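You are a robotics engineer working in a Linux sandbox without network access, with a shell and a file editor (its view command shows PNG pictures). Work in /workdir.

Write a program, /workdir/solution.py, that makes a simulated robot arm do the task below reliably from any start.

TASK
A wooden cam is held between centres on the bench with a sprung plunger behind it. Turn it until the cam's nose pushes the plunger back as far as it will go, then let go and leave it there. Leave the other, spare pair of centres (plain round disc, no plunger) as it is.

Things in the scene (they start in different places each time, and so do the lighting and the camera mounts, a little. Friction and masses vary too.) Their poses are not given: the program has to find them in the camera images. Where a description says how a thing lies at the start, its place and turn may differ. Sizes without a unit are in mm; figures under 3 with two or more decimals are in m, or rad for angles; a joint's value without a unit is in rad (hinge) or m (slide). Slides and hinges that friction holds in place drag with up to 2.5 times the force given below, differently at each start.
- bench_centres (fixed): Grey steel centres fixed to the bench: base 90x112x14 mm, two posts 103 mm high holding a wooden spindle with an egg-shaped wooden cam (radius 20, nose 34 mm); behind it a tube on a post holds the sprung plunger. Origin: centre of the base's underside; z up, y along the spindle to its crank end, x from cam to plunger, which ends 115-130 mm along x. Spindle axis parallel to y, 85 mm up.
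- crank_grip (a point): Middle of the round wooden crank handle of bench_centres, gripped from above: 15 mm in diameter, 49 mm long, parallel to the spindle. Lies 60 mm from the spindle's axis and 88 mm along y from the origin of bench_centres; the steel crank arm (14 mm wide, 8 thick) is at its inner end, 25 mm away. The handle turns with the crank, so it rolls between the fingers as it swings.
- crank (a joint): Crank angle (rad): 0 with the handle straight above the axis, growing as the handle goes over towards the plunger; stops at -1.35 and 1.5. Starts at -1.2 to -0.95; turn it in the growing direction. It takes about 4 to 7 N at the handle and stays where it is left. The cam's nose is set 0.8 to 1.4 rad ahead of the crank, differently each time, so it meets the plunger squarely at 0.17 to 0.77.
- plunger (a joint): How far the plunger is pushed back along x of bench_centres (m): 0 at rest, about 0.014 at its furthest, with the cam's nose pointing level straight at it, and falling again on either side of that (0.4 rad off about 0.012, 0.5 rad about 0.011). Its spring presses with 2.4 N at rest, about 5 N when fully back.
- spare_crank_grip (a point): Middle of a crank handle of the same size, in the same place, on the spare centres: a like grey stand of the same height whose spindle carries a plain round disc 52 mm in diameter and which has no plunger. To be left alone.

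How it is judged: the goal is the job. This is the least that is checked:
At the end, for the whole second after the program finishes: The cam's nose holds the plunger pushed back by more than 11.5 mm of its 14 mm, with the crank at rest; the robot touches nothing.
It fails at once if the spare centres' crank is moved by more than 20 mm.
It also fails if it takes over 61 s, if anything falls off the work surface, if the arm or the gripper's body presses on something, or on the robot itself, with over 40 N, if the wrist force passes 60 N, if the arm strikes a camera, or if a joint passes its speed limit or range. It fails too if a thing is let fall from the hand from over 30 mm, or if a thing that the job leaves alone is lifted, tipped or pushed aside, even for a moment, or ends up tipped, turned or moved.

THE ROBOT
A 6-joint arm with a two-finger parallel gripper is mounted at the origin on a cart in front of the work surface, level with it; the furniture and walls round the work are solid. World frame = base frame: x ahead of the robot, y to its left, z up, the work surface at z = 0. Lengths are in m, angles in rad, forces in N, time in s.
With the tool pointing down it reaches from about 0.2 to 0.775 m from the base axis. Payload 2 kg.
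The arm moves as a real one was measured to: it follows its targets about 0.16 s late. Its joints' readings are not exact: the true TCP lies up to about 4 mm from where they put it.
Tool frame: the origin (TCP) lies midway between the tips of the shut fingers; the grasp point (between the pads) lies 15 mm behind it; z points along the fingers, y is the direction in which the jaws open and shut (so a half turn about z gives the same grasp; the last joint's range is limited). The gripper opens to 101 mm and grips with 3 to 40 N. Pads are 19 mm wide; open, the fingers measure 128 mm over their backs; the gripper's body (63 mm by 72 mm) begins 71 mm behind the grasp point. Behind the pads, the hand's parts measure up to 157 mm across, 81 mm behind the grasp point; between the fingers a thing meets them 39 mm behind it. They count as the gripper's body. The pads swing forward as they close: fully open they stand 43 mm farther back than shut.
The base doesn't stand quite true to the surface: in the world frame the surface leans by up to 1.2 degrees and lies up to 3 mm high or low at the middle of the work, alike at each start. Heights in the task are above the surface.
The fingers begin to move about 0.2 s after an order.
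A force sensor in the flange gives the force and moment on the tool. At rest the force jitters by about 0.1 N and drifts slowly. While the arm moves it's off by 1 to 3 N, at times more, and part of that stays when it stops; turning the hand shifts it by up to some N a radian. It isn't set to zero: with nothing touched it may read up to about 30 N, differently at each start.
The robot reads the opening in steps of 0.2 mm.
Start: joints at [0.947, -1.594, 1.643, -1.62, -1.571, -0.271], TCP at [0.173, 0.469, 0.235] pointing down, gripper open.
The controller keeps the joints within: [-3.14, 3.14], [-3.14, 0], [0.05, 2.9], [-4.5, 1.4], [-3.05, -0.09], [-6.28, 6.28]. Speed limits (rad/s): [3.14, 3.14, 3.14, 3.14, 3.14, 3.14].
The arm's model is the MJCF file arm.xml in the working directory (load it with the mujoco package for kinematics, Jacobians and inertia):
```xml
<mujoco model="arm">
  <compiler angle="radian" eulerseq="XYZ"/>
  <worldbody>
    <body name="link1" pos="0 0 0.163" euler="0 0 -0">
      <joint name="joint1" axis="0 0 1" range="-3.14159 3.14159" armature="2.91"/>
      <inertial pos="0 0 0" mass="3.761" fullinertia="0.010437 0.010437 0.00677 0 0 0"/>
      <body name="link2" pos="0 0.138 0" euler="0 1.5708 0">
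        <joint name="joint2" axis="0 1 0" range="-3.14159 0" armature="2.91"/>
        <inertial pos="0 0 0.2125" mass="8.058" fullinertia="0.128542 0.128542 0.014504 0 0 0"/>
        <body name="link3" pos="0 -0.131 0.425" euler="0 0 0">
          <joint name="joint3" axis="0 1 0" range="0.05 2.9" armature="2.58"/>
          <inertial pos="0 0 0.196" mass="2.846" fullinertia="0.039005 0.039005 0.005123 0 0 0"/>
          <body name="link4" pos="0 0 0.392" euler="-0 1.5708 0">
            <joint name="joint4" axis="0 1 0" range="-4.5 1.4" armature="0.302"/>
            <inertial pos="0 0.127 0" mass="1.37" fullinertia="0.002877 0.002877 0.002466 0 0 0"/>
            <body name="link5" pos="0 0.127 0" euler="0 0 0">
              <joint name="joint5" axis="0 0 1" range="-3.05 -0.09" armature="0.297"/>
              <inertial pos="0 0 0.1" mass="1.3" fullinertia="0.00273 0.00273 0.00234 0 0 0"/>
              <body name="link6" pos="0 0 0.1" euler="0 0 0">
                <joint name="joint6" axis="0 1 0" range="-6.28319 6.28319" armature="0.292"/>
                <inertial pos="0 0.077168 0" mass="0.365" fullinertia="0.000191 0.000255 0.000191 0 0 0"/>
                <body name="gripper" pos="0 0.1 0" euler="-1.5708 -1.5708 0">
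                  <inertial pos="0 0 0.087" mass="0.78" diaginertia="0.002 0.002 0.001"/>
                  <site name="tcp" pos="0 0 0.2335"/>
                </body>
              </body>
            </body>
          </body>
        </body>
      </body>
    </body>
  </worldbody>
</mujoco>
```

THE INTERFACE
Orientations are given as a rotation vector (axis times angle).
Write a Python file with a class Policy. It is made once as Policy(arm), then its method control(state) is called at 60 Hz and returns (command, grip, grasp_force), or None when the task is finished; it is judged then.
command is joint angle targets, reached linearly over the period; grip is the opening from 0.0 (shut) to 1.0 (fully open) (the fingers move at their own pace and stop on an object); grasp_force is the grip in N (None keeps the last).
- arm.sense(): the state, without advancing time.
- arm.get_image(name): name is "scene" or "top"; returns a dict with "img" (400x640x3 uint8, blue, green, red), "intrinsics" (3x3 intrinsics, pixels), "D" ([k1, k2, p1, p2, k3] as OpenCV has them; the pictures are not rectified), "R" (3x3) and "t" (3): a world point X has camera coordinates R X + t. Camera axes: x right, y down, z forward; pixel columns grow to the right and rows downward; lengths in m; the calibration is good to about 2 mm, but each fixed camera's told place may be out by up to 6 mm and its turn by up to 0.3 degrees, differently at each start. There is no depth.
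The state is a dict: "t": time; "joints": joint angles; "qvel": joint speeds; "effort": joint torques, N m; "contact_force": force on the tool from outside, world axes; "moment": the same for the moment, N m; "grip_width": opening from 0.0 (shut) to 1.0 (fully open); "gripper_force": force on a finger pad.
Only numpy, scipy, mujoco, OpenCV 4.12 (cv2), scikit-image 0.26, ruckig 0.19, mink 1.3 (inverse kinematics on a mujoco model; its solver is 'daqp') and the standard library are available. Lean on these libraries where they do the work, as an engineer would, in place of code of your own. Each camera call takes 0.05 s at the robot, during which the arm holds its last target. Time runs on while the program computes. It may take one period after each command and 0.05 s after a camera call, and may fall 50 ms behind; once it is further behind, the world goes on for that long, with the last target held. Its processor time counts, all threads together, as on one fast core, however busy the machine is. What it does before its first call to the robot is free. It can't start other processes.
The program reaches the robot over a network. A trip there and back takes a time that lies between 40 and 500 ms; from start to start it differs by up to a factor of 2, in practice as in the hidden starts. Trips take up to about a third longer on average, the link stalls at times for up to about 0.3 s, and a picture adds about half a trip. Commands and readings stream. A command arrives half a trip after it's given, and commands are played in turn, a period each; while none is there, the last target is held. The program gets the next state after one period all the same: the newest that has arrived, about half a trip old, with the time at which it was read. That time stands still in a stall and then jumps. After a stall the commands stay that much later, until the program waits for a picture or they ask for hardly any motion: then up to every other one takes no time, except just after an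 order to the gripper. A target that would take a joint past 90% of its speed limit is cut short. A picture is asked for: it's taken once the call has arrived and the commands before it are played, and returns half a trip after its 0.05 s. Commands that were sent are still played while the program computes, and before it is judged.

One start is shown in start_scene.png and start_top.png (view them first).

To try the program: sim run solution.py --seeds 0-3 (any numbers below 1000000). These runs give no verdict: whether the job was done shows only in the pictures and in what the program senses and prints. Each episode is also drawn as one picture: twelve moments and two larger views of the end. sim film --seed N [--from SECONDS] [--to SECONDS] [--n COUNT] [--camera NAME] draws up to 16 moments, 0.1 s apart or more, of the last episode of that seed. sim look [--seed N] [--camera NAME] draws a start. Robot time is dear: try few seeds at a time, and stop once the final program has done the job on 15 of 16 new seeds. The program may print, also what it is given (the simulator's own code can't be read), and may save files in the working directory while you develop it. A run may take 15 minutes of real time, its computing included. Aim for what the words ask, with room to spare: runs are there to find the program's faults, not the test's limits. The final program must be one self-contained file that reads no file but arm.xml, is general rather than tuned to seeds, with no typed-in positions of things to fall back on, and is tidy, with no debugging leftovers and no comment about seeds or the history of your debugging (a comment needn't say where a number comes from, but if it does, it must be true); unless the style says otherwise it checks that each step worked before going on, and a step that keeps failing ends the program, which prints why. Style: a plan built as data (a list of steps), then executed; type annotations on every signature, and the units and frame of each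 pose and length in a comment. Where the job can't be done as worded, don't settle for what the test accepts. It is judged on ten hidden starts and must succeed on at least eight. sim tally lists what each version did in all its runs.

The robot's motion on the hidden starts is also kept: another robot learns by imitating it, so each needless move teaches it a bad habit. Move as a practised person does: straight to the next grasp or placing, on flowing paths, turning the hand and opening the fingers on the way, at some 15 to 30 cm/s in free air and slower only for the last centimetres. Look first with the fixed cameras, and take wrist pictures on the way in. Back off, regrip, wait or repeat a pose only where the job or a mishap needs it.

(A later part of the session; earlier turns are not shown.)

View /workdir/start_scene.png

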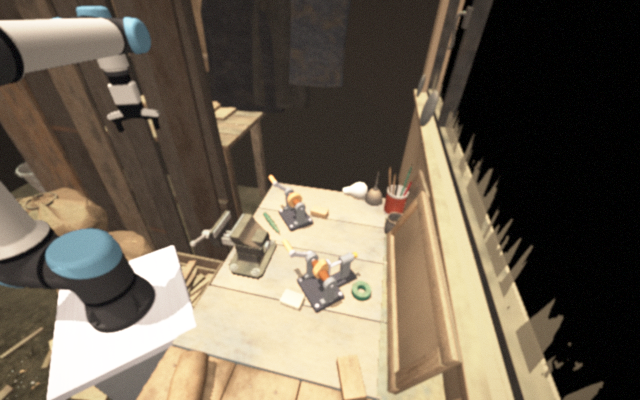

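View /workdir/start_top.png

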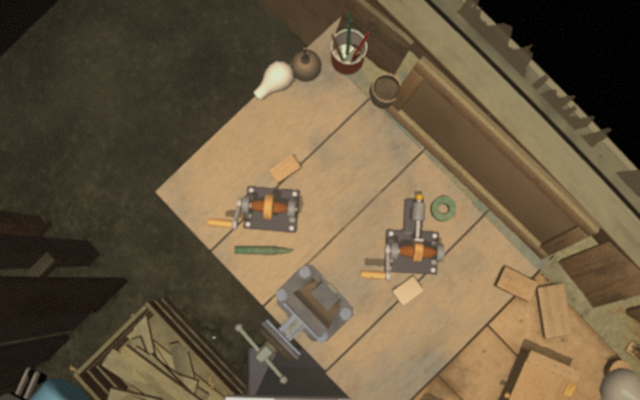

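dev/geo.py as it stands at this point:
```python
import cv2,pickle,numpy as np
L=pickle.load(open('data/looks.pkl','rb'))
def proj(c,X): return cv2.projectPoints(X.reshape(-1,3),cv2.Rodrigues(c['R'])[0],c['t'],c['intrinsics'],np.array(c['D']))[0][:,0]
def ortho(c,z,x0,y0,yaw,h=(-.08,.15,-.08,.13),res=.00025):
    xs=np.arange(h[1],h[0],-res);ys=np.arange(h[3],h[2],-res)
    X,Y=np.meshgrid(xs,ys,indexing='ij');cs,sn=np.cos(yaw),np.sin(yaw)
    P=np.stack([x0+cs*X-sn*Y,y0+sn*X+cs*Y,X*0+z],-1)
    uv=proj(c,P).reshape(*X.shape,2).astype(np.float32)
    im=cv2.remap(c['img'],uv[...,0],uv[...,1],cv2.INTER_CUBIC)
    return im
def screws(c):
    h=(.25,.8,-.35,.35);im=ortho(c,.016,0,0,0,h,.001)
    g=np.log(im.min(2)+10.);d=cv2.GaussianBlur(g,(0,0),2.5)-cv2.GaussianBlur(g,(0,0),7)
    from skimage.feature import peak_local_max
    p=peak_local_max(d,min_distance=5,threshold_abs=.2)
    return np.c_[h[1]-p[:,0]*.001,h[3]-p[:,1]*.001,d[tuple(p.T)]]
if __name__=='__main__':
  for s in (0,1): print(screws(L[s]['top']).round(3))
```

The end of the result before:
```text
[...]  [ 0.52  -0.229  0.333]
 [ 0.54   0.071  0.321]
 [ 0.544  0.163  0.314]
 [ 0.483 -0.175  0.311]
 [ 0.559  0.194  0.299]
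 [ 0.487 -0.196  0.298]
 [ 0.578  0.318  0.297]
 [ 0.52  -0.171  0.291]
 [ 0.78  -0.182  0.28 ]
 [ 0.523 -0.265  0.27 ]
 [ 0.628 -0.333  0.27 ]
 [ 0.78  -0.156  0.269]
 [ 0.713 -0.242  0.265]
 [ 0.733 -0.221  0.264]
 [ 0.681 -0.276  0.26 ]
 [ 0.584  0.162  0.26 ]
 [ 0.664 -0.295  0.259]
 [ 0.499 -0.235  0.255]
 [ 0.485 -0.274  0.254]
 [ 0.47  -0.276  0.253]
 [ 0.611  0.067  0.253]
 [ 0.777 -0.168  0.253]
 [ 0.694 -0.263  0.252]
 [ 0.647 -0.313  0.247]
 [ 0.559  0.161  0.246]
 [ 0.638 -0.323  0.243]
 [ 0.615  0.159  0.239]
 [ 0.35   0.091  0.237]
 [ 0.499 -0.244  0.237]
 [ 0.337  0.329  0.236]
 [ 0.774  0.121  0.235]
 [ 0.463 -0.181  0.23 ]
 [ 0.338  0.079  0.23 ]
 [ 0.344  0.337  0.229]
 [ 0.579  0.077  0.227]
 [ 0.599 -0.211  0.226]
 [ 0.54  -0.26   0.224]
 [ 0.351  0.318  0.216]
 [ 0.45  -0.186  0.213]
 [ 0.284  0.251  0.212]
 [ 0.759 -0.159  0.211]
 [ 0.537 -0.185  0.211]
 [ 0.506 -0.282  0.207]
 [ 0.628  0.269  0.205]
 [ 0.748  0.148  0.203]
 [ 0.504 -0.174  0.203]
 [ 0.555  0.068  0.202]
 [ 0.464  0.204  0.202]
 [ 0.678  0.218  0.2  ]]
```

```bash
cd /workdir; cat > /tmp/o.py <<'E'
import sys;sys.path.insert(0,'dev')
from geo import *
ims=[]
for z in (.014,.085):
    im=ortho(L[0]['top'],z,.630,.1235,-.268)
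    for x in np.arange(-80,151,20): 
        r=int((150-x)*4);cv2.line(im,(0,r),(15,r),(255,255,255));cv2.putText(im,str(x),(17,r+4),0,.45,(255,255,255))
        for y in np.arange(-80,131,20): cv2.circle(im,(int((130-y)*4),r),1,(255,255,0),-1)
    for y in np.arange(-80,131,20): cv2.putText(im,str(y),(int((130-y)*4)-10,12),0,.45,(255,255,255))
    ims.append(im)
cv2.imwrite('/tmp/a.png',np.hstack(ims))
ims=[]
for s,(u,v) in ((3,(325,268)),(5,(315,283)),(1,(332,270)),(19,(330,275)),(12,(335,275)),(14,(335,275))):
    ims.append(cv2.resize(L[s]['scene']['img'][v-48:v+42,u-45:u+45],None,fx=7,fy=7,interpolation=cv2.INTER_CUBIC))
cv2.imwrite('/tmp/b.png',np.vstack([np.hstack(ims[:3]),np.hstack(ims[3:])]))
E
python /tmp/o.py
```

View /tmp/a.png

View /tmp/b.png

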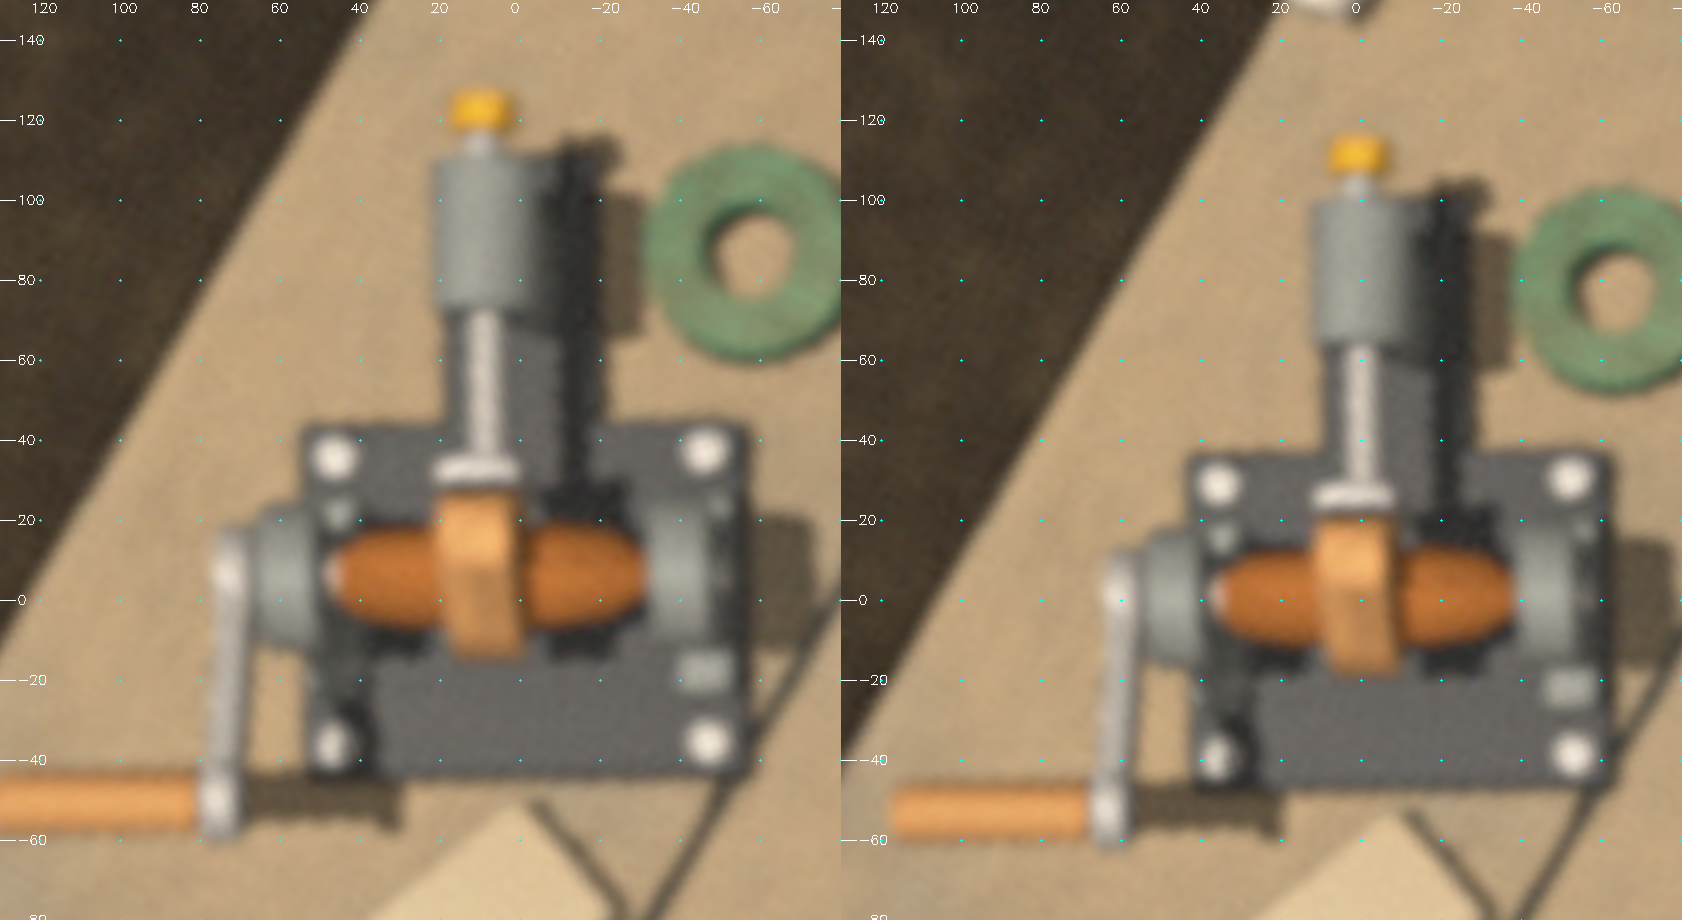

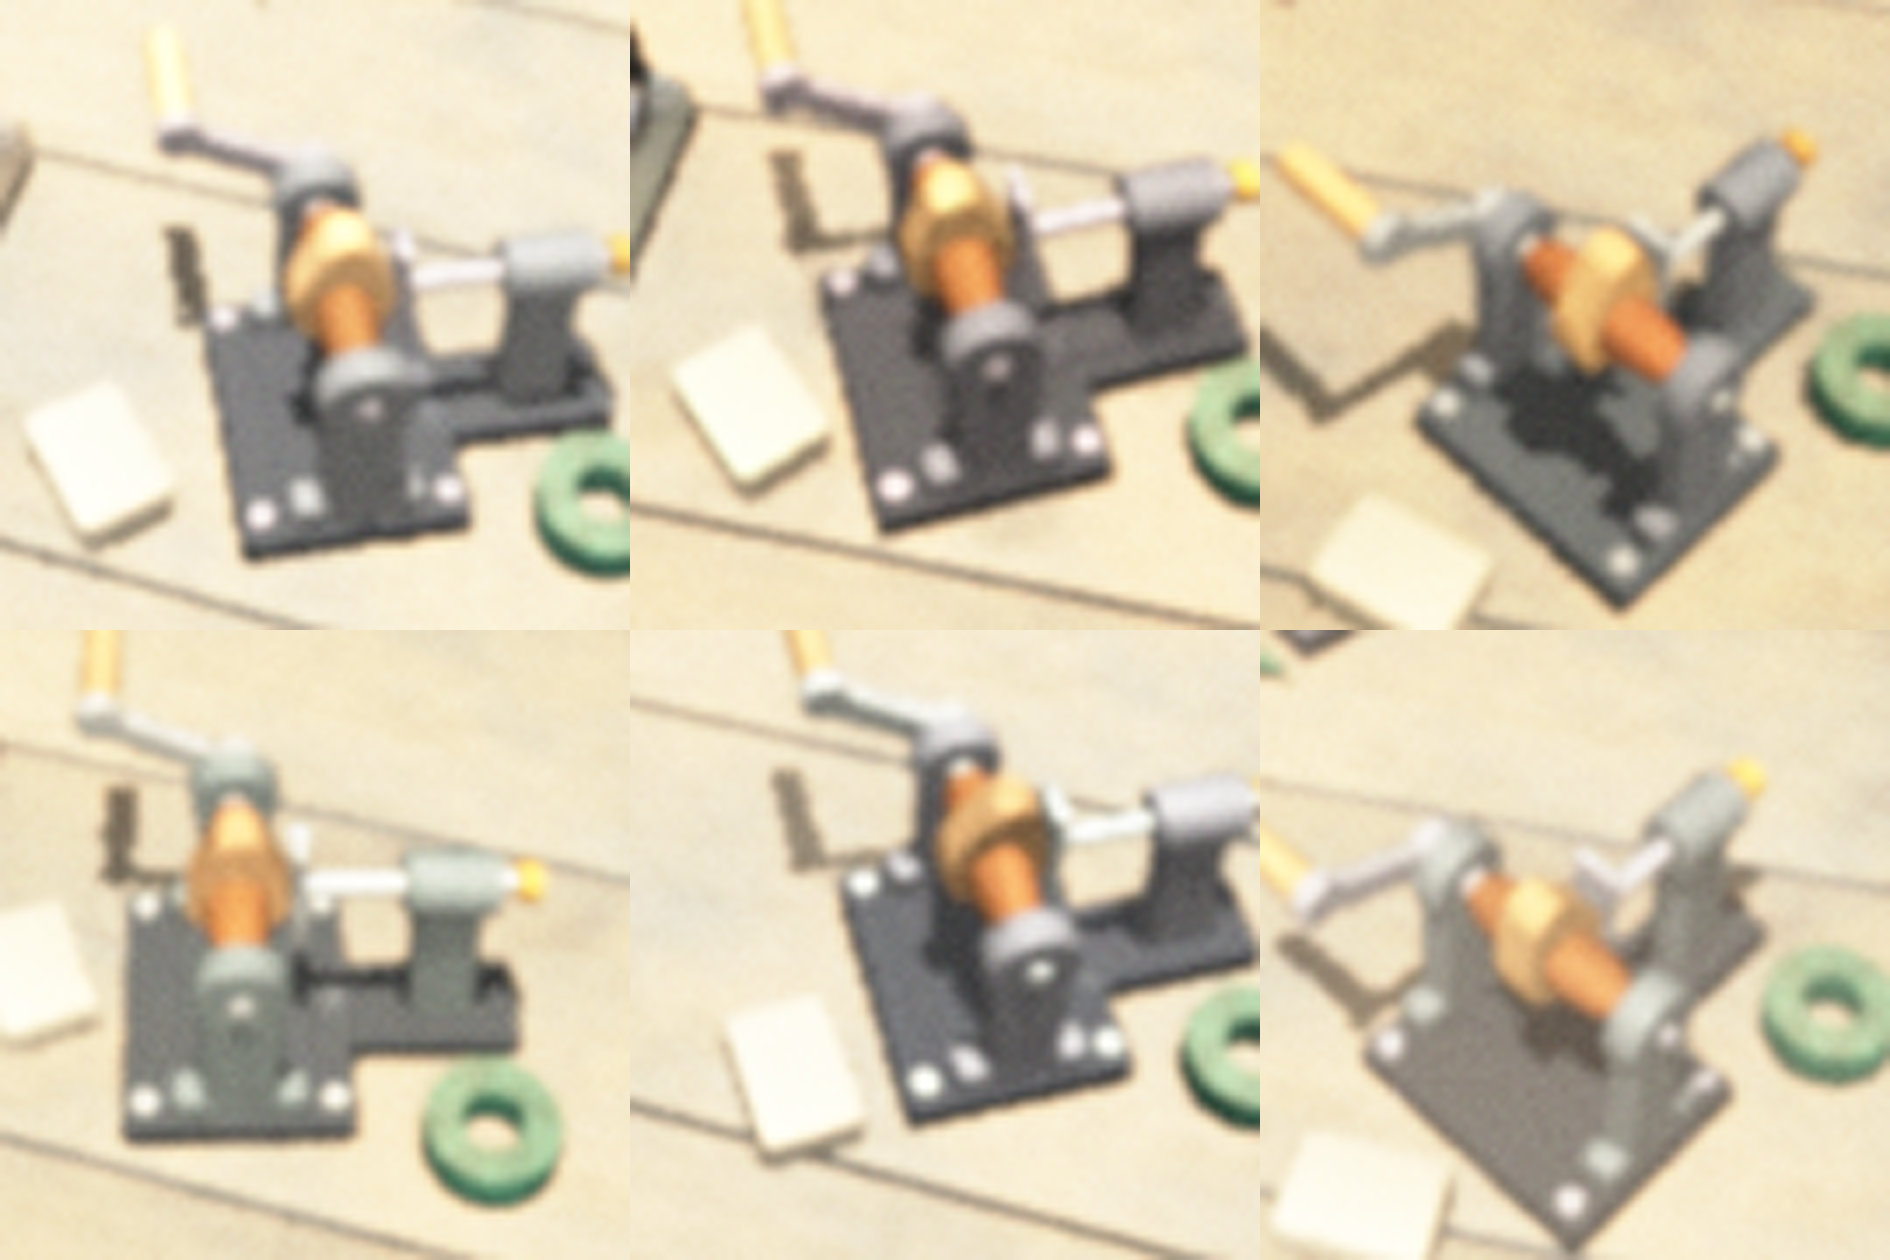

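```bash
cd /workdir; cat > dev/vision.py <<'E'
from __future__ import annotations

from dataclasses import dataclass, replace
from itertools import product
from typing import Any, Callable, Iterator, Sequence

import cv2
import numpy as np
from scipy import ndimage
from scipy.spatial.transform import Rotation

Array = np.ndarray

# ---- The centres. Lengths in m, angles in rad, in the stand frame. ----
AXIS_HEIGHT = 0.085
CRANK_RADIUS = 0.060
HANDLE_Y = 0.088
HANDLE_RADIUS = 0.0075
KNOB_X = 0.111  # middle of the yellow knob on the plunger's tail, plunger at rest
CRANK_START = (-1.2, -0.95)


class StepFailed(Exception):
    """A step's check did not pass; the message says why."""


@dataclass(frozen=True)
class Stand:
    """Pose of the centres and their crank."""

    origin: Array  # m, world frame
    yaw: float  # rad, about world z
    crank: float  # rad

    @property
    def axes(self) -> Array:
        """Rotation from the stand frame to the world frame."""
        return Rotation.from_euler("z", self.yaw).as_matrix()

    def to_world(self, points: Array) -> Array:
        """Points (m) from the stand frame to the world frame."""
        return self.origin + np.asarray(points) @ self.axes.T


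@dataclass(frozen=True)
class Part:
    """A convex piece of the centres, for drawing."""

    points: Array  # m, stand frame (crank at 0); the piece is their convex hull
    colour: tuple[int, int, int]  # typical blue, green, red
    turns: bool = False  # swings with the crank
    flat: bool = False  # belongs to the base, so hides nothing that stands on it


def box(x: Sequence[float], y: Sequence[float], z: Sequence[float]) -> Array:
    """Corners (m) of a box given by its extents (mm)."""
    return np.array(list(product(x, y, z))) / 1000


def rod(axis: int, span: Sequence[float], centre: Sequence[float], radius: float) -> Array:
    """Rim points (m) of a cylinder along `axis`; `centre` holds the other two coordinates (all mm)."""
    turn = np.linspace(0, 2 * np.pi, 16, endpoint=False)
    rim = np.array(centre) + radius * np.c_[np.cos(turn), np.sin(turn)]
    return np.vstack([np.insert(rim, axis, end, axis=1) for end in span]) / 1000


def build_parts() -> list[Part]:
    """The look of the centres with the plunger; sizes not in the task text were read off pictures."""
    dark, grey, steel = (85, 85, 88), (145, 150, 148), (195, 200, 208)
    wood, spindle, yellow = (85, 155, 220), (40, 95, 170), (50, 180, 238)
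    parts = [
        Part(box((-45, 45), (-56, 56), (0, 14)), dark, flat=True),
        Part(box((45, 110), (-20, 20), (0, 14)), dark, flat=True),
        Part(rod(1, (-9, 9), (0, 85), 20), wood),
        Part(box((21, 26), (-10, 10), (66, 104)), steel),
        Part(rod(0, (26, 64), (0, 85), 4), steel),
        Part(box((69, 94), (-7, 7), (14, 78)), dark),
        Part(rod(0, (64, 99), (0, 85), 11), grey),
        Part(rod(0, (99, 107), (0, 85), 4), steel),
        Part(rod(0, (107, 115), (0, 85), 7.5), yellow),
        Part(np.vstack([rod(1, (55, 63), (0, z), 7.5) for z in (85, 145)]), steel, turns=True),
        Part(rod(1, (63.5, 112.5), (0, 145), 7.5), wood, turns=True),
    ]
    for side in (-1, 1):
        parts += [Part(rod(2, (14, 17), (x, 46 * side), 5.5), steel) for x in (-36, 36)]
        parts += [
            Part(box((-16, 16), (40 * side, 54 * side), (14, 80)), dark),
            Part(rod(1, (40 * side, 54 * side), (0, 85), 17), grey),
            Part(np.vstack([rod(1, (y * side,), (0, 85), r) for y, r in ((9, 12), (25, 10.5), (37, 6))]), spindle),
        ]
    return parts


PARTS = build_parts()
BENCH_COLOUR = (115, 155, 190)


class View:
    """A picture with its calibration."""

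    def __init__(self, picture: dict[str, Any]) -> None:
        self.image = picture["img"].astype(np.float32)
        self.intrinsics = np.array(picture["intrinsics"], float)
        self.distortion = np.array(picture["D"], float)
        self.rotation = np.array(picture["R"], float)  # world frame to camera frame
        self.position = -self.rotation.T @ picture["t"]  # m, world frame

    def project(self, points: Array) -> Array:
        """Pixels (column, row) of points (m, world frame)."""
        ...
        pixels, _ = cv2.projectPoints((points.reshape(-1, 3) - self.position) @ self.rotation.T,
                                      np.zeros(3), np.zeros(3), self.intrinsics, self.distortion)
        return pixels.reshape(*points.shape[:-1], 2)

    def sample(self, points: Array) -> Array:
        """Colours seen at a 2-D grid of points (m, world frame)."""
        pixels = self.project(points).astype(np.float32)
        return cv2.remap(self.image, pixels, None, cv2.INTER_LINEAR)


def features(image: Array) -> Array:
    """Log brightness and warmth of colour; the second changes little in a shadow."""
    total = image.sum(axis=-1) + 30
    warmth = (image[..., 2] - image[..., 0]) / total
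    return np.stack([0.2 * np.log(total), warmth], axis=-1).astype(np.float32)


def draw_labels(stand: Stand, project: Callable[[Array], Array], eye: Array, shape: Sequence[int]) -> Array:
    """Picture of which part (1-based, 0 for none) is seen from `eye` (m, world frame) at each pixel."""
    swing = Rotation.from_euler("y", stand.crank).as_matrix()
    hub = np.array([0, 0, AXIS_HEIGHT])
    clouds = [(part.points - hub) @ swing.T + hub if part.turns else part.points for part in PARTS]
    points = stand.to_world(np.vstack(clouds))
    cuts = np.cumsum([len(cloud) for cloud in clouds])[:-1]
    outlines = np.split(np.rint(16 * project(points)).astype(np.int32), cuts)
    depths = [np.inf if part.flat else np.linalg.norm(cloud.mean(axis=0) - eye)
              for part, cloud in zip(PARTS, np.split(points, cuts))]
    labels = np.zeros(shape, np.uint8)
    for index in np.argsort(depths)[::-1]:
        cv2.fillConvexPoly(labels, cv2.convexHull(outlines[index]), int(index) + 1, shift=4)
    return labels


def search_stand(view: View) -> tuple[Stand, float]:
    """Rough pose of the centres with the plunger, by template matching over the arm's reach."""
    cell, half = 0.004, 32  # m; cells from the template's middle to its edge
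    xs, ys = np.arange(0.1, 0.9, cell), np.arange(-0.65, 0.65, cell)  # m, world frame
    grid = np.stack(np.meshgrid(xs, ys, AXIS_HEIGHT, indexing="ij"), axis=-1)[:, :, 0]
    plan_view = cv2.GaussianBlur(features(view.sample(grid)), (0, 0), 0.7)
    palette = np.float32([BENCH_COLOUR] + [part.colour for part in PARTS])
    size = 2 * half + 1
    best = None
    for yaw in np.arange(-np.pi, np.pi, np.radians(10)):
        stand = Stand(np.zeros(3), yaw, np.mean(CRANK_START))
        labels = draw_labels(stand, lambda points: 3 * (points[:, 1::-1] / cell + half) + 1,
                             np.array([0, 0, 10.0]), (3 * size, 3 * size))
        drawn = cv2.resize(palette[labels], (size, size), interpolation=cv2.INTER_AREA)
        near = ndimage.binary_dilation(labels[1::3, 1::3] > 0, iterations=3)
        template = cv2.GaussianBlur(features(drawn), (0, 0), 0.7)
        scores = cv2.matchTemplate(plan_view, template, cv2.TM_CCOEFF_NORMED, mask=near.astype(np.float32))
        _, score, _, (column, row) = cv2.minMaxLoc(np.nan_to_num(scores, posinf=0))
        if best is None or score > best[1]:
            best = replace(stand, origin=np.array([xs[row + half], ys[column + half], 0.0])), score
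    return best


def fit_stand(view: View, guess: Stand, rounds: int = 8, dbg=None) -> tuple[Stand, float]:
    """Refine the pose by drawing the centres and comparing with the picture (Gauss-Newton)."""
    zoom = 4
    corners = view.project(guess.to_world(box((-80, 125), (-70, 125), (0, 140))))
    low = np.maximum(corners.min(axis=0).astype(int), 0)
    high = np.minimum(corners.max(axis=0).astype(int), view.image.shape[1::-1])
    seen = view.image[low[1]:high[1], low[0]:high[0]]
    height, width = seen.shape[:2]

    def stand_at(p: Array) -> Stand:
        return Stand(np.array([p[0], p[1], guess.origin[2]]), p[2], p[3])

    def labels_at(p: Array) -> Array:
        return draw_labels(stand_at(p), lambda points: zoom * (view.project(points) - low + 0.5) - 0.5,
                           view.position, (zoom * height, zoom * width))

    def paint(labels: Array, palette: Array, backdrop: Array) -> Array:
        layer = cv2.resize(cv2.LUT(cv2.merge([labels] * 4), palette), (width, height), interpolation=cv2.INTER_AREA).astype(np.float32)
        blend = layer[..., :3] + (1 - layer[..., 3:] / 255) * backdrop
        return features(cv2.GaussianBlur(blend, (0, 0), 0.9))

    pose = np.array([*guess.origin[:2], guess.yaw, guess.crank])
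    nudges = np.array([0.0015, 0.0015, 0.02, 0.04])
    target = features(seen)
    for _ in range(rounds):
        labels = labels_at(pose)
        coarse = labels[zoom // 2::zoom, zoom // 2::zoom]
        outside = (~ndimage.binary_dilation(coarse > 0, iterations=2)).astype(np.float32)
        backdrop = cv2.GaussianBlur(seen * outside[..., None], (0, 0), 3) / (cv2.GaussianBlur(outside, (0, 0), 3)[..., None] + 1e-6)
        palette = np.zeros((256, 1, 4), np.uint8)
        for index, part in enumerate(PARTS, 1):
            pixels = seen[coarse == index]
            palette[index, 0] = *(np.median(pixels, axis=0) if len(pixels) else part.colour), 255
        near = outside == 0
        drawn = paint(labels, palette, backdrop)[near]
        error = target[near] - drawn
        slopes = np.stack([(paint(labels_at(pose + d), palette, backdrop) - paint(labels_at(pose - d), palette, backdrop))[near] / 2
                           for d in np.diag(nudges)], axis=-1)
        weight = 1 / np.sqrt(1 + (np.linalg.norm(error, axis=1, keepdims=True) / 0.05) ** 2)
        step = np.linalg.lstsq((slopes * weight[..., None]).reshape(-1, 4), (error * weight).ravel(), rcond=None)[0]
        pose += nudges * np.clip(1.3*step, -2, 2)
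        if np.abs(step).max()<0.05: break
    if dbg is not None: dbg.append((seen, labels, palette,_))
    return stand_at(pose), 1 - error.var(axis=0).sum() / target[near].var(axis=0).sum()
E
cat > dev/tv.py <<'E'
import sys,pickle,time;sys.path.insert(0,'dev')
from vision import *
cv2.setNumThreads(1)
L=pickle.load(open('data/looks.pkl','rb'))
T=[];S=[];R=[]
for s in L:
    top,sc=View(L[s]['top']),View(L[s]['scene'])
    t0=time.process_time();g,score=search_stand(top);t1=time.process_time()
    d=[];a,qa=fit_stand(top,g,dbg=d);t2=time.process_time();b,qb=fit_stand(sc,a,12,dbg=d);t3=time.process_time()
    print(s,f"{score:.2f} {qa:.2f} {qb:.2f}",a.origin[:2].round(3),((a.origin-g.origin)[:2]*1e3).round(1),((b.origin-a.origin)[:2]*1e3).round(1),f"yaw {a.yaw:.3f} {b.yaw-a.yaw:+.3f} crank {a.crank:.3f} {b.crank:.3f}  t {t1-t0:.2f} {t2-t1:.2f} {t3-t2:.2f}",d[0][3],d[1][3])
    R.append((b.yaw-a.yaw,b.crank-a.crank,*(b.origin-a.origin)[:2]*1e3))
    for (seen,lab,pal,_),O in zip(d,(T,S)):
        im=cv2.resize(seen,None,fx=4,fy=4,interpolation=cv2.INTER_CUBIC).clip(0,255).astype(np.uint8)
        e=(lab!=np.roll(lab,1,0))|(lab!=np.roll(lab,1,1));im[e]=(255,255,0)
        O.append(cv2.resize(im,(380,380),interpolation=cv2.INTER_AREA))
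print(np.mean(R,0),np.std(R,0))
for n,O in (('a',T),('b',S)): cv2.imwrite(f'/tmp/{n}.png',np.vstack([np.hstack(O[i*5+9:i*5+14]) for i in range(3)]))
E
OMP_NUM_THREADS=1 OPENBLAS_NUM_THREADS=1 python dev/tv.py
```

View /tmp/a.png

View /tmp/b.png

```text
0 0.77 0.86 0.67 [0.631 0.123] [2.6 0.9] [ 2.2 10.9] yaw -0.258 -0.006 crank -1.104 -1.102  t 5.53 0.62 0.45 6 11
1 0.75 0.84 0.80 [ 0.495 -0.224] [-0.7  1.7] [ 7.2 -5.9] yaw 0.228 +0.000 crank -1.024 -1.028  t 5.53 0.56 0.25 7 4
2 0.78 0.83 0.68 [ 0.654 -0.039] [2.1 2.6] [0.2 3.5] yaw -0.744 +0.041 crank -0.961 -0.887  t 4.37 0.53 0.27 7 8
3 0.82 0.85 0.79 [ 0.484 -0.203] [ 0.4 -1.1] [-2.5  2.9] yaw -0.339 -0.003 crank -1.048 -1.102  t 4.72 0.26 0.28 3 6
4 0.82 0.87 0.69 [0.556 0.11 ] [-0.5  0.1] [ 3.8 14.5] yaw 0.042 -0.000 crank -1.065 -1.039  t 5.84 0.31 0.48 4 11
5 0.78 0.85 0.79 [ 0.46  -0.195] [ 0.  -0.7] [-2.9  3.7] yaw -0.319 +0.001 crank -0.959 -1.020  t 5.51 0.48 0.30 4 3
6 0.82 0.87 0.79 [0.587 0.081] [-0.6 -0.8] [ 3.6 11.2] yaw -0.071 -0.008 crank -1.047 -1.026  t 5.93 0.71 0.67 7 11
7 0.77 0.87 0.78 [ 0.501 -0.211] [ 1.2 -1. ] [-2.1  2.2] yaw -0.140 -0.010 crank -1.056 -1.078  t 6.46 0.40 0.83 4 11
8 0.79 0.86 0.72 [0.575 0.11 ] [-0.6 -0. ] [-0.8 11.9] yaw 0.136 +0.008 crank -1.136 -1.094  t 5.55 0.49 0.32 7 8
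9 0.86 0.86 0.81 [ 0.503 -0.132] [-1.2 -1.5] [-2.9  3.3] yaw 0.014 -0.012 crank -0.930 -0.984  t 5.15 0.51 0.73 7 11
10 0.89 0.91 0.82 [0.613 0.076] [0.7 1.5] [0.6 8.6] yaw -0.182 -0.008 crank -1.098 -1.097  t 5.55 0.29 0.25 3 6
11 0.78 0.87 0.79 [0.563 0.088] [-0.7 -1.7] [-1.5 10.9] yaw -0.239 +0.011 crank -1.019 -0.964  t 4.41 0.61 0.25 7 6
12 0.76 0.86 0.78 [ 0.509 -0.225] [1.  0.8] [-1.7  2.2] yaw -0.270 -0.005 crank -0.957 -0.959  t 5.22 0.50 0.24 7 4
13 0.78 0.87 0.84 [ 0.478 -0.234] [-1.5  0.4] [-1.7  4.5] yaw -0.252 -0.018 crank -1.458 -1.478  t 5.42 0.60 0.71 7 11
14 0.74 0.81 0.74 [0.558 0.075] [1.9 1.5] [-0.   6.3] yaw -3.000 -0.047 crank -1.715 -1.898  t 4.44 0.55 0.43 7 11
15 0.81 0.87 0.73 [0.597 0.103] [0.9 0.7] [ 1.6 10.5] yaw -0.234 -0.015 crank -0.968 -0.985  t 4.98 0.47 0.19 6 5
16 0.84 0.87 0.74 [0.59  0.069] [ 2.1 -0.8] [1. 9.] yaw 0.083 -0.002 crank -0.956 -0.969  t 5.26 0.53 0.27 6 4
17 0.82 0.88 0.75 [0.605 0.073] [ 1.4 -1.2] [1.3 9.6] yaw -0.071 -0.003 crank -0.982 -0.972  t 6.24 0.76 0.50 7 8
18 0.78 0.85 0.70 [0.535 0.112] [-1.1  2.1] [ 0.3 12. ] yaw 0.202 +0.011 crank -1.168 -1.151  t 5.34 0.19 0.36 3 11
19 0.77 0.87 0.85 [ 0.462 -0.198] [ 2.3 -0.1] [-2.1  3.8] yaw -0.488 -0.000 crank -1.045 -1.035  t 4.28 0.64 0.17 7 3
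20 0.71 0.79 0.78 [0.559 0.049] [-1.1 -1.5] [0.5 6.3] yaw -3.017 +0.014 crank -1.230 -1.371  t 4.82 0.36 0.53 7 11
21 0.82 0.87 0.74 [0.602 0.093] [1.6 3.4] [ 3.6 11.9] yaw -0.210 -0.010 crank -1.069 -1.050  t 4.95 0.26 0.31 3 8
22 0.81 0.88 0.74 [ 0.522 -0.183] [-1.7 -0.6] [-2.2  2.5] yaw 0.041 -0.002 crank -1.126 -1.110  t 4.76 0.42 0.62 7 11
23 0.83 0.89 0.73 [0.597 0.095] [0.5 0.8] [ 3.4 11.3] yaw -0.199 -0.004 crank -1.184 -1.201  t 5.12 0.43 0.23 5 5
24 0.82 0.86 0.80 [ 0.521 -0.164] [0.5 1.8] [-2.7  2.9] yaw -0.218 -0.009 crank -1.012 -1.048  t 4.83 0.42 0.57 7 11
25 0.84 0.89 0.80 [0.526 0.087] [2.2 0.8] [-1.  9.] yaw 0.046 +0.000 crank -1.025 -0.987  t 4.77 0.31 0.57 3 9
26 0.80 0.86 0.71 [0.637 0.065] [ 0.9 -0.5] [ 0.  10.9] yaw -0.085 -0.004 crank -1.187 -1.139  t 6.34 0.73 0.46 7 7
27 0.83 0.88 0.72 [0.54  0.112] [-0.   1.6] [ 3.7 13.7] yaw 0.420 +0.005 crank -0.951 -0.917  t 6.01 0.34 0.55 3 11
28 0.78 0.85 0.71 [0.607 0.106] [-1.2 -0.2] [ 4.1 15.7] yaw -0.236 -0.000 crank -0.978 -0.953  t 4.99 0.24 0.28 4 11
29 0.87 0.90 0.75 [0.558 0.089] [-1.6 -1.4] [ 3.3 12.6] yaw -0.124 -0.010 crank -0.951 -0.929  t 3.93 0.16 0.27 3 11
30 0.87 0.87 0.76 [0.57  0.086] [ 1.8 -0.4] [ 0.4 11.4] yaw 0.035 +0.009 crank -1.148 -1.110  t 3.74 0.09 0.26 2 11
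31 0.72 0.78 0.76 [ 0.486 -0.23 ] [-1.7 -0.1] [-2.6  2.1] yaw -0.086 -0.009 crank -1.013 -1.105  t 3.64 0.20 0.24 6 7
32 0.76 0.84 0.69 [0.565 0.091] [1.1 1.4] [1.4 8. ] yaw -3.061 -0.062 crank -1.425 -2.048  t 4.21 0.43 0.54 7 11
33 0.77 0.87 0.83 [ 0.519 -0.234] [-1.1 -0. ] [-1.7  2. ] yaw -0.131 +0.002 crank -1.109 -1.092  t 5.32 0.38 0.57 5 11
34 0.83 0.88 0.72 [0.555 0.105] [-1.2 -0.8] [ 1.7 10.6] yaw 0.072 +0.000 crank -1.004 -1.002  t 4.44 0.24 0.34 4 11
35 0.79 0.87 0.75 [ 0.427 -0.286] [-0.7  0.4] [-2.2  2.5] yaw -0.230 -0.009 crank -1.169 -1.144  t 4.38 0.37 0.29 4 3
36 0.81 0.89 0.76 [0.567 0.084] [-1.5  1.7] [0.5 9.6] yaw -0.057 -0.017 crank -1.100 -1.117  t 5.79 0.45 0.63 5 11
37 0.82 0.89 0.77 [ 0.503 -0.23 ] [-1.3 -0.2] [-2.6  2.1] yaw 0.097 -0.005 crank -1.184 -1.215  t 6.00 0.52 0.35 5 5
38 0.82 0.86 0.64 [0.585 0.077] [ 0.5 -1.3] [ 2.8 12.7] yaw 0.059 -0.012 crank -1.043 -1.009  t 4.58 0.34 0.37 7 11
39 0.78 0.87 0.80 [ 0.411 -0.245] [-0.7  1. ] [-2.4  3. ] yaw -0.470 +0.006 crank -1.026 -0.955  t 4.34 0.42 0.26 7 6
40 0.81 0.89 0.79 [ 0.484 -0.243] [-0.1 -0.7] [-3.   2.1] yaw -0.487 -0.010 crank -1.087 -1.112  t 4.04 0.42 0.12 7 3
41 0.81 0.88 0.73 [0.613 0.1  ] [0.8 2. ] [0.4 8.2] yaw 0.158 +0.002 crank -1.084 -1.072  t 3.79 0.23 0.27 5 11
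42 0.81 0.85 0.70 [0.609 0.108] [0.8 1.5] [ 0.4 12.2] yaw 0.346 -0.004 crank -1.122 -1.135  t 3.67 0.16 0.17 3 7
43 0.74 0.89 0.68 [0.531 0.165] [-1.2  3.1] [ 0.1 14.2] yaw 0.644 -0.005 crank -1.210 -1.192  t 3.54 0.37 0.15 7 7
44 0.77 0.87 0.74 [0.619 0.04 ] [ 3.1 -2.5] [-0.2  7.4] yaw -0.065 +0.006 crank -0.739 -0.788  t 3.55 0.31 0.24 7 7
45 0.77 0.86 0.72 [0.535 0.126] [-1.3  3.5] [-7.6 13.9] yaw 0.497 +0.029 crank -1.057 -1.049  t 5.18 0.20 0.30 2 9
46 0.85 0.86 0.75 [0.629 0.056] [0.6 1.9] [0.8 9.4] yaw -0.160 -0.007 crank -1.074 -1.077  t 4.37 0.47 0.43 6 11
47 0.80 0.89 0.71 [0.6 0.1] [0.3 1.5] [ 2.2 12.4] yaw -0.203 -0.005 crank -0.943 -0.948  t 4.29 0.47 0.47 6 11
48 0.84 0.86 0.74 [0.578 0.093] [ 2.1 -1.1] [ 2.6 12.2] yaw 0.091 -0.000 crank -1.010 -0.994  t 5.72 0.40 0.74 4 11
49 0.87 0.88 0.75 [0.578 0.093] [ 1.9 -0.9] [ 0.8 11.1] yaw 0.052 +0.008 crank -1.053 -1.052  t 6.44 0.33 0.46 3 8
50 0.72 0.83 0.63 [0.574 0.137] [-1.7  3.3] [ 0.2 13.4] yaw 0.287 -0.009 crank -1.116 -1.103  t 5.97 0.21 0.30 3 10
51 0.80 0.87 0.77 [ 0.522 -0.211] [-1.6 -1.3] [-2.4  1.7] yaw 0.021 +0.002 crank -0.997 -1.004  t 4.03 0.17 0.34 4 9
52 0.86 0.90 0.85 [ 0.453 -0.205] [0.8 0.6] [-2.2  1.9] yaw -0.372 -0.013 crank -1.168 -1.108  t 3.82 0.38 0.15 7 3
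53 0.80 0.87 0.79 [ 0.473 -0.182] [0.6 0.5] [-1.7  3.1] yaw -0.065 -0.002 crank -0.964 -0.992  t 3.78 0.17 0.24 5 8
54 0.79 0.89 0.80 [ 0.526 -0.171] [-2.1 -0.7] [-1.7  3.3] yaw 0.083 +0.000 crank -1.022 -1.039  t 4.47 0.47 0.30 6 4
55 0.73 0.79 0.77 [ 0.514 -0.216] [1.5 1.6] [-3.5  2. ] yaw -0.138 -0.009 crank -0.985 -1.042  t 4.68 0.18 0.44 3 10
56 0.81 0.89 0.79 [0.599 0.067] [2.7 1.1] [0.1 9.2] yaw 0.106 -0.000 crank -0.997 -0.972  t 4.61 0.38 0.41 5 8
57 0.75 0.86 0.72 [0.598 0.154] [1.8 0.1] [-0.5 12. ] yaw 0.101 -0.001 crank -0.996 -1.024  t 5.27 0.48 0.66 5 11
58 0.87 0.90 0.81 [0.663 0.063] [2.7 1.5] [3.  7.8] yaw -0.375 -0.010 crank -1.198 -1.140  t 5.73 0.33 0.20 4 5
59 0.80 0.88 0.79 [ 0.495 -0.243] [-1.3 -1.2] [-2.5  2.4] yaw -0.064 -0.007 crank -1.105 -1.126  t 4.94 0.25 0.60 5 11
[-3.65756208e-03 -1.29854966e-02 -4.54607611e-02  7.60473786e+00] [0.01367552 0.09098657 2.50102025 4.66525066]
```

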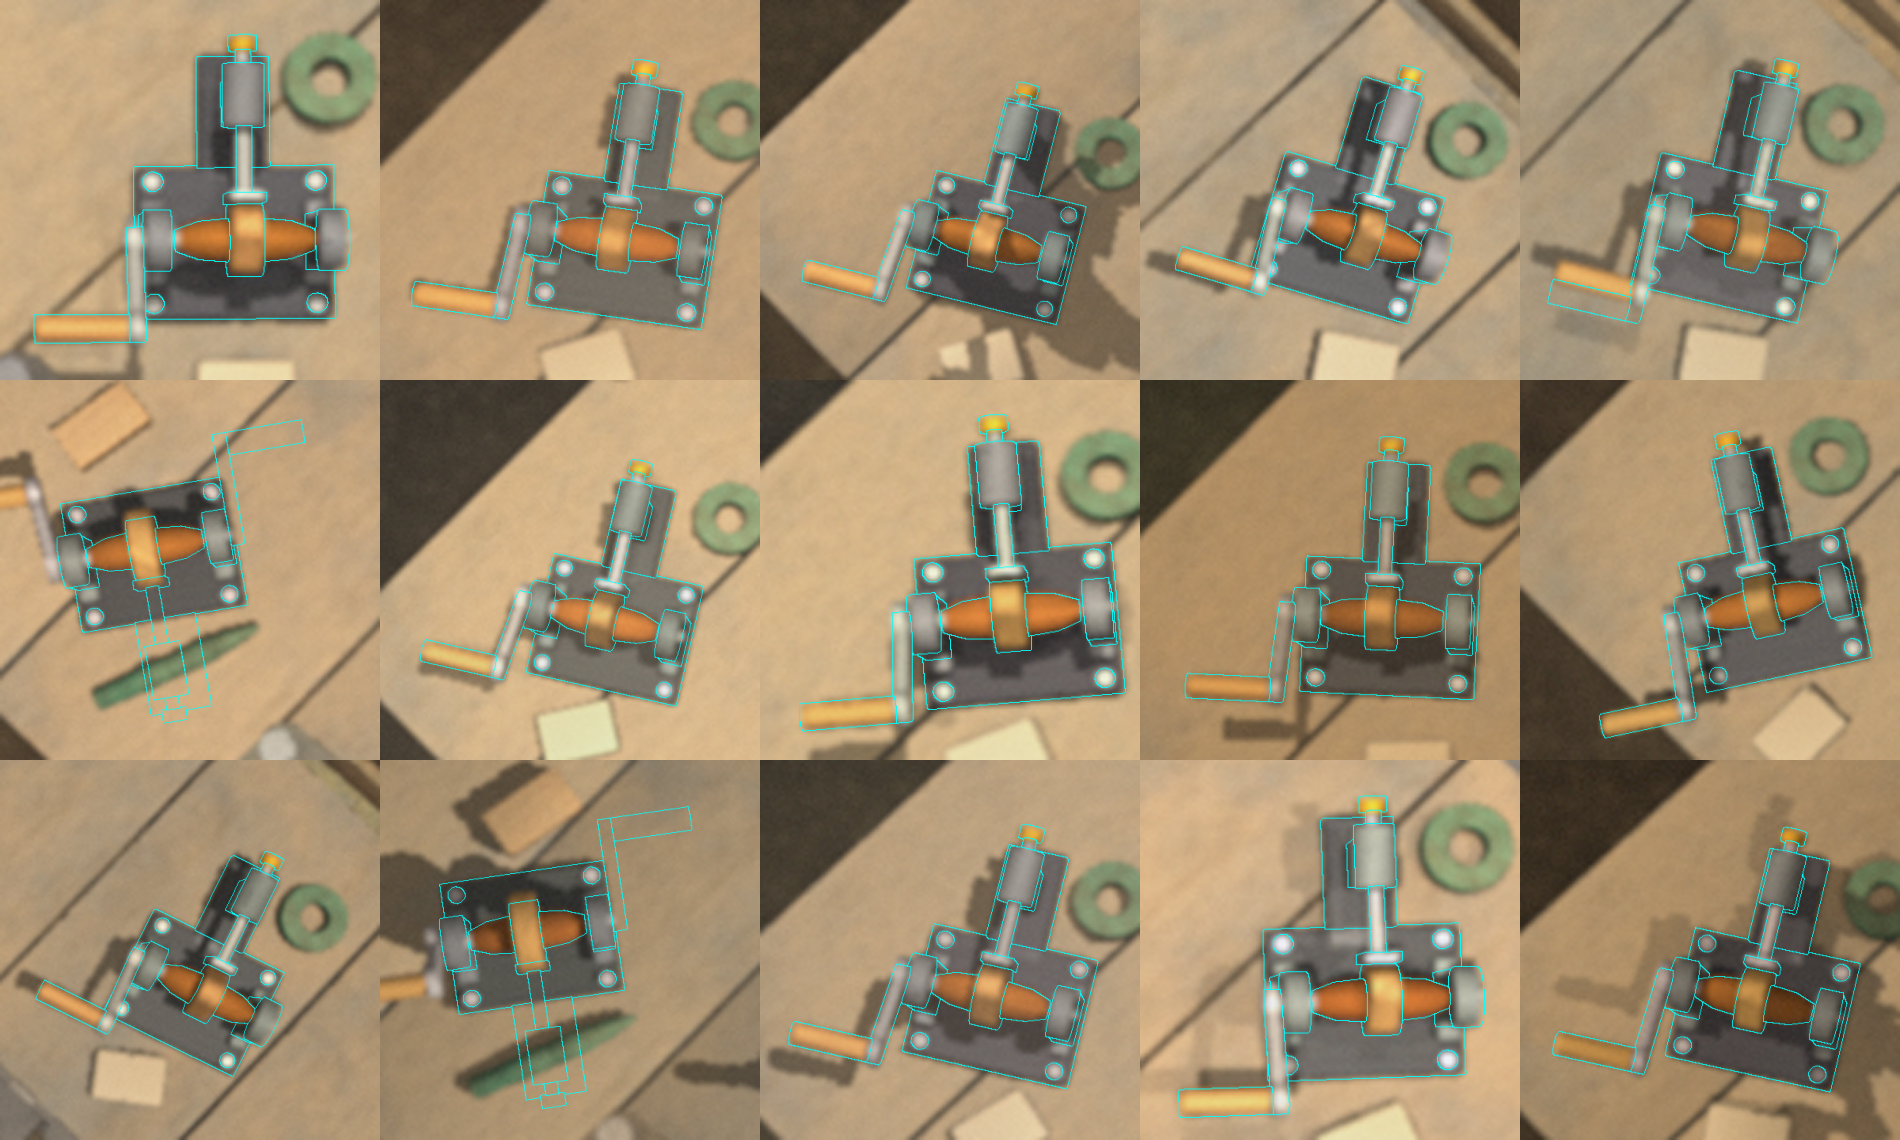

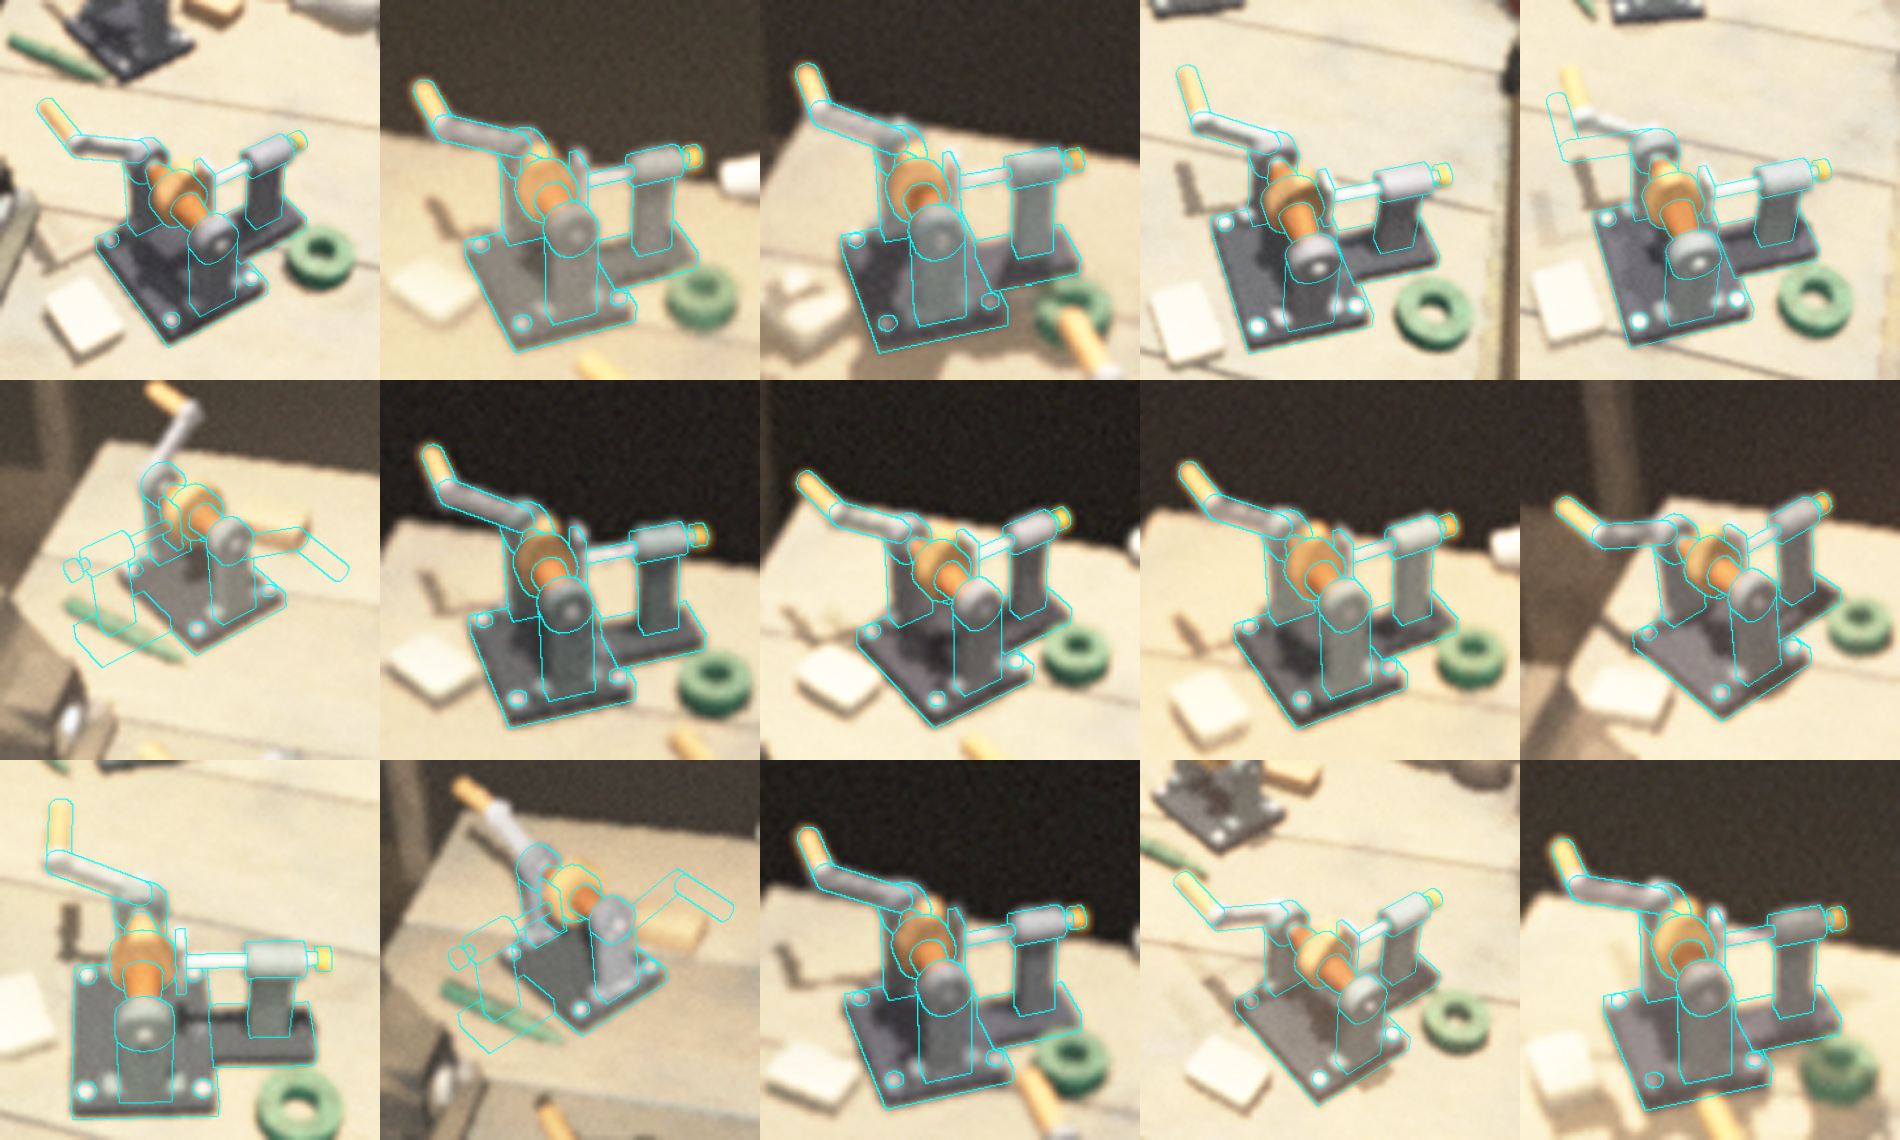

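```bash
cd /workdir; python - <<'E'
s=open('dev/vision.py').read()
a=s.index('def search_stand');
s=s[:a]+'''def search_stand(view: View, dbg=None) -> Stand:
    """Rough pose of the centres: try each small yellow spot as the plunger's knob, at every yaw."""
    cell = 0.003  # m
    xs, ys = np.arange(0.0, 0.9, cell), np.arange(-0.7, 0.7, cell)  # m, world frame: the arm's reach
    plan = view.sample(np.stack(np.meshgrid(xs, ys, AXIS_HEIGHT, indexing="ij"), axis=-1)[:, :, 0])
    yellow = yellowness(plan)
    spots = cv2.GaussianBlur(yellow, (0, 0), 1) - cv2.GaussianBlur(yellow, (0, 0), 4)
    peaks = peak_local_max(spots, min_distance=4, num_peaks=6)

    model = Stand(np.zeros(3), 0.0, float(np.mean(CRANK_START)))
    middle = 50  # cells
    labels = draw_labels(model, lambda points: points[:, 1::-1] / cell + middle, np.array([0, 0, 10.0]), (2 * middle,) * 2)
    near = ndimage.binary_dilation(labels > 0, iterations=3)
    template = cv2.GaussianBlur(features(np.float32([BENCH_COLOUR, *COLOURS.values()])[labels]), (0, 0), 1)[near]
    offsets = np.argwhere(near) - middle - (KNOB_X / cell, 0)  # cells from the knob, stand frame
    template -= template.mean(axis=0)
    template /= np.linalg.norm(template)

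    yaws = np.radians(np.arange(-180, 180, 4))
    turned = np.exp(1j * yaws)[:, None] * (offsets @ (1, 1j))
    plan_features = cv2.GaussianBlur(features(plan), (0, 0), 0.7)
    found = []
    for row, column in peaks:
        seen = cv2.remap(plan_features, np.float32(column + turned.imag), np.float32(row + turned.real), cv2.INTER_LINEAR, borderMode=cv2.BORDER_REPLICATE)
        seen -= seen.mean(axis=1, keepdims=True)
        scores = np.einsum("ypc,pc->y", seen, template) / (np.linalg.norm(seen, axis=(1, 2)) + 1e-9)
        yaw = yaws[scores.argmax()]
        origin = np.array([xs[row] - KNOB_X * np.cos(yaw), ys[column] - KNOB_X * np.sin(yaw), 0])
        found.append((scores.max(), replace(model, origin=origin, yaw=yaw),spots[row,column]))
    found.sort(key=lambda m:-m[0])
    return found[0][1], [(round(float(f[0]),2),round(float(f[2]),3)) for f in found[:2]]+[round(float(sorted(f[2] for f in found)[-2]),3)]


'''+s[s.index('def fit_stand'):]
s=s.replace('def draw_labels','''def yellowness(image: Array) -> Array:
    """High on the plunger's brass knob, low on wood and steel, in light or shade."""
    return (np.minimum(image[..., 1], image[..., 2]) - image[..., 0]) / (image.sum(axis=-1) + 30)


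def draw_labels''')
s=s.replace('from scipy.spatial.transform import Rotation','from scipy.spatial.transform import Rotation\nfrom skimage.feature import peak_local_max')
s=s.replace('colour: tuple[int, int, int]  # typical blue, green, red','material: str  # a key of COLOURS')
s=s.replace('''    dark, grey, steel = (85, 85, 88), (145, 150, 148), (195, 200, 208)
    wood, spindle, yellow = (85, 155, 220), (40, 95, 170), (50, 180, 238)
''','''    dark,grey,steel,wood,spindle,yellow,post=COLOURS
''')
s=s.replace('(14, 78)), dark','(14, 78)), post').replace('(14, 80)), dark','(14, 80)), post')
s=s.replace('def build_parts','COLOURS=dict(dark=(85,85,88),grey=(145,150,148),steel=(195,200,208),wood=(85,155,220),spindle=(40,95,170),yellow=(50,180,238),post=(100,100,100))\ndef build_parts')
s=s.replace('int(index) + 1, shift','list(COLOURS).index(PARTS[index].material) + 1, shift')
s=s.replace('for index, part in enumerate(PARTS, 1):','for index, colour in enumerate(COLOURS.values(), 1):').replace('else part.colour','else colour').replace('zoom = 4','zoom = 3')
open('dev/vision.py','w').write(s)
t=open('dev/tv.py').read().replace('{score:.2f}','{score}')
open('dev/tv.py','w').write(t)
E
OMP_NUM_THREADS=1 OPENBLAS_NUM_THREADS=1 python dev/tv.py
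```

```text
0 [(0.75, 0.108), (0.21, 0.072), 0.072] 0.83 0.65 [0.631 0.123] [-0.8 -2.6] [ 2.3 10.7] yaw -0.256 -0.003 crank -1.095 -1.088  t 0.44 0.13 0.13 3 7
Traceback (most recent call last):
  File "/workdir/dev/tv.py", line 14, in <module>
    e=(lab!=np.roll(lab,1,0))|(lab!=np.roll(lab,1,1));im[e]=(255,255,0)
                                                      ~~^^^
IndexError: boolean index did not match indexed array along axis 0; size of axis is 532 but size of corresponding boolean axis is 399
```

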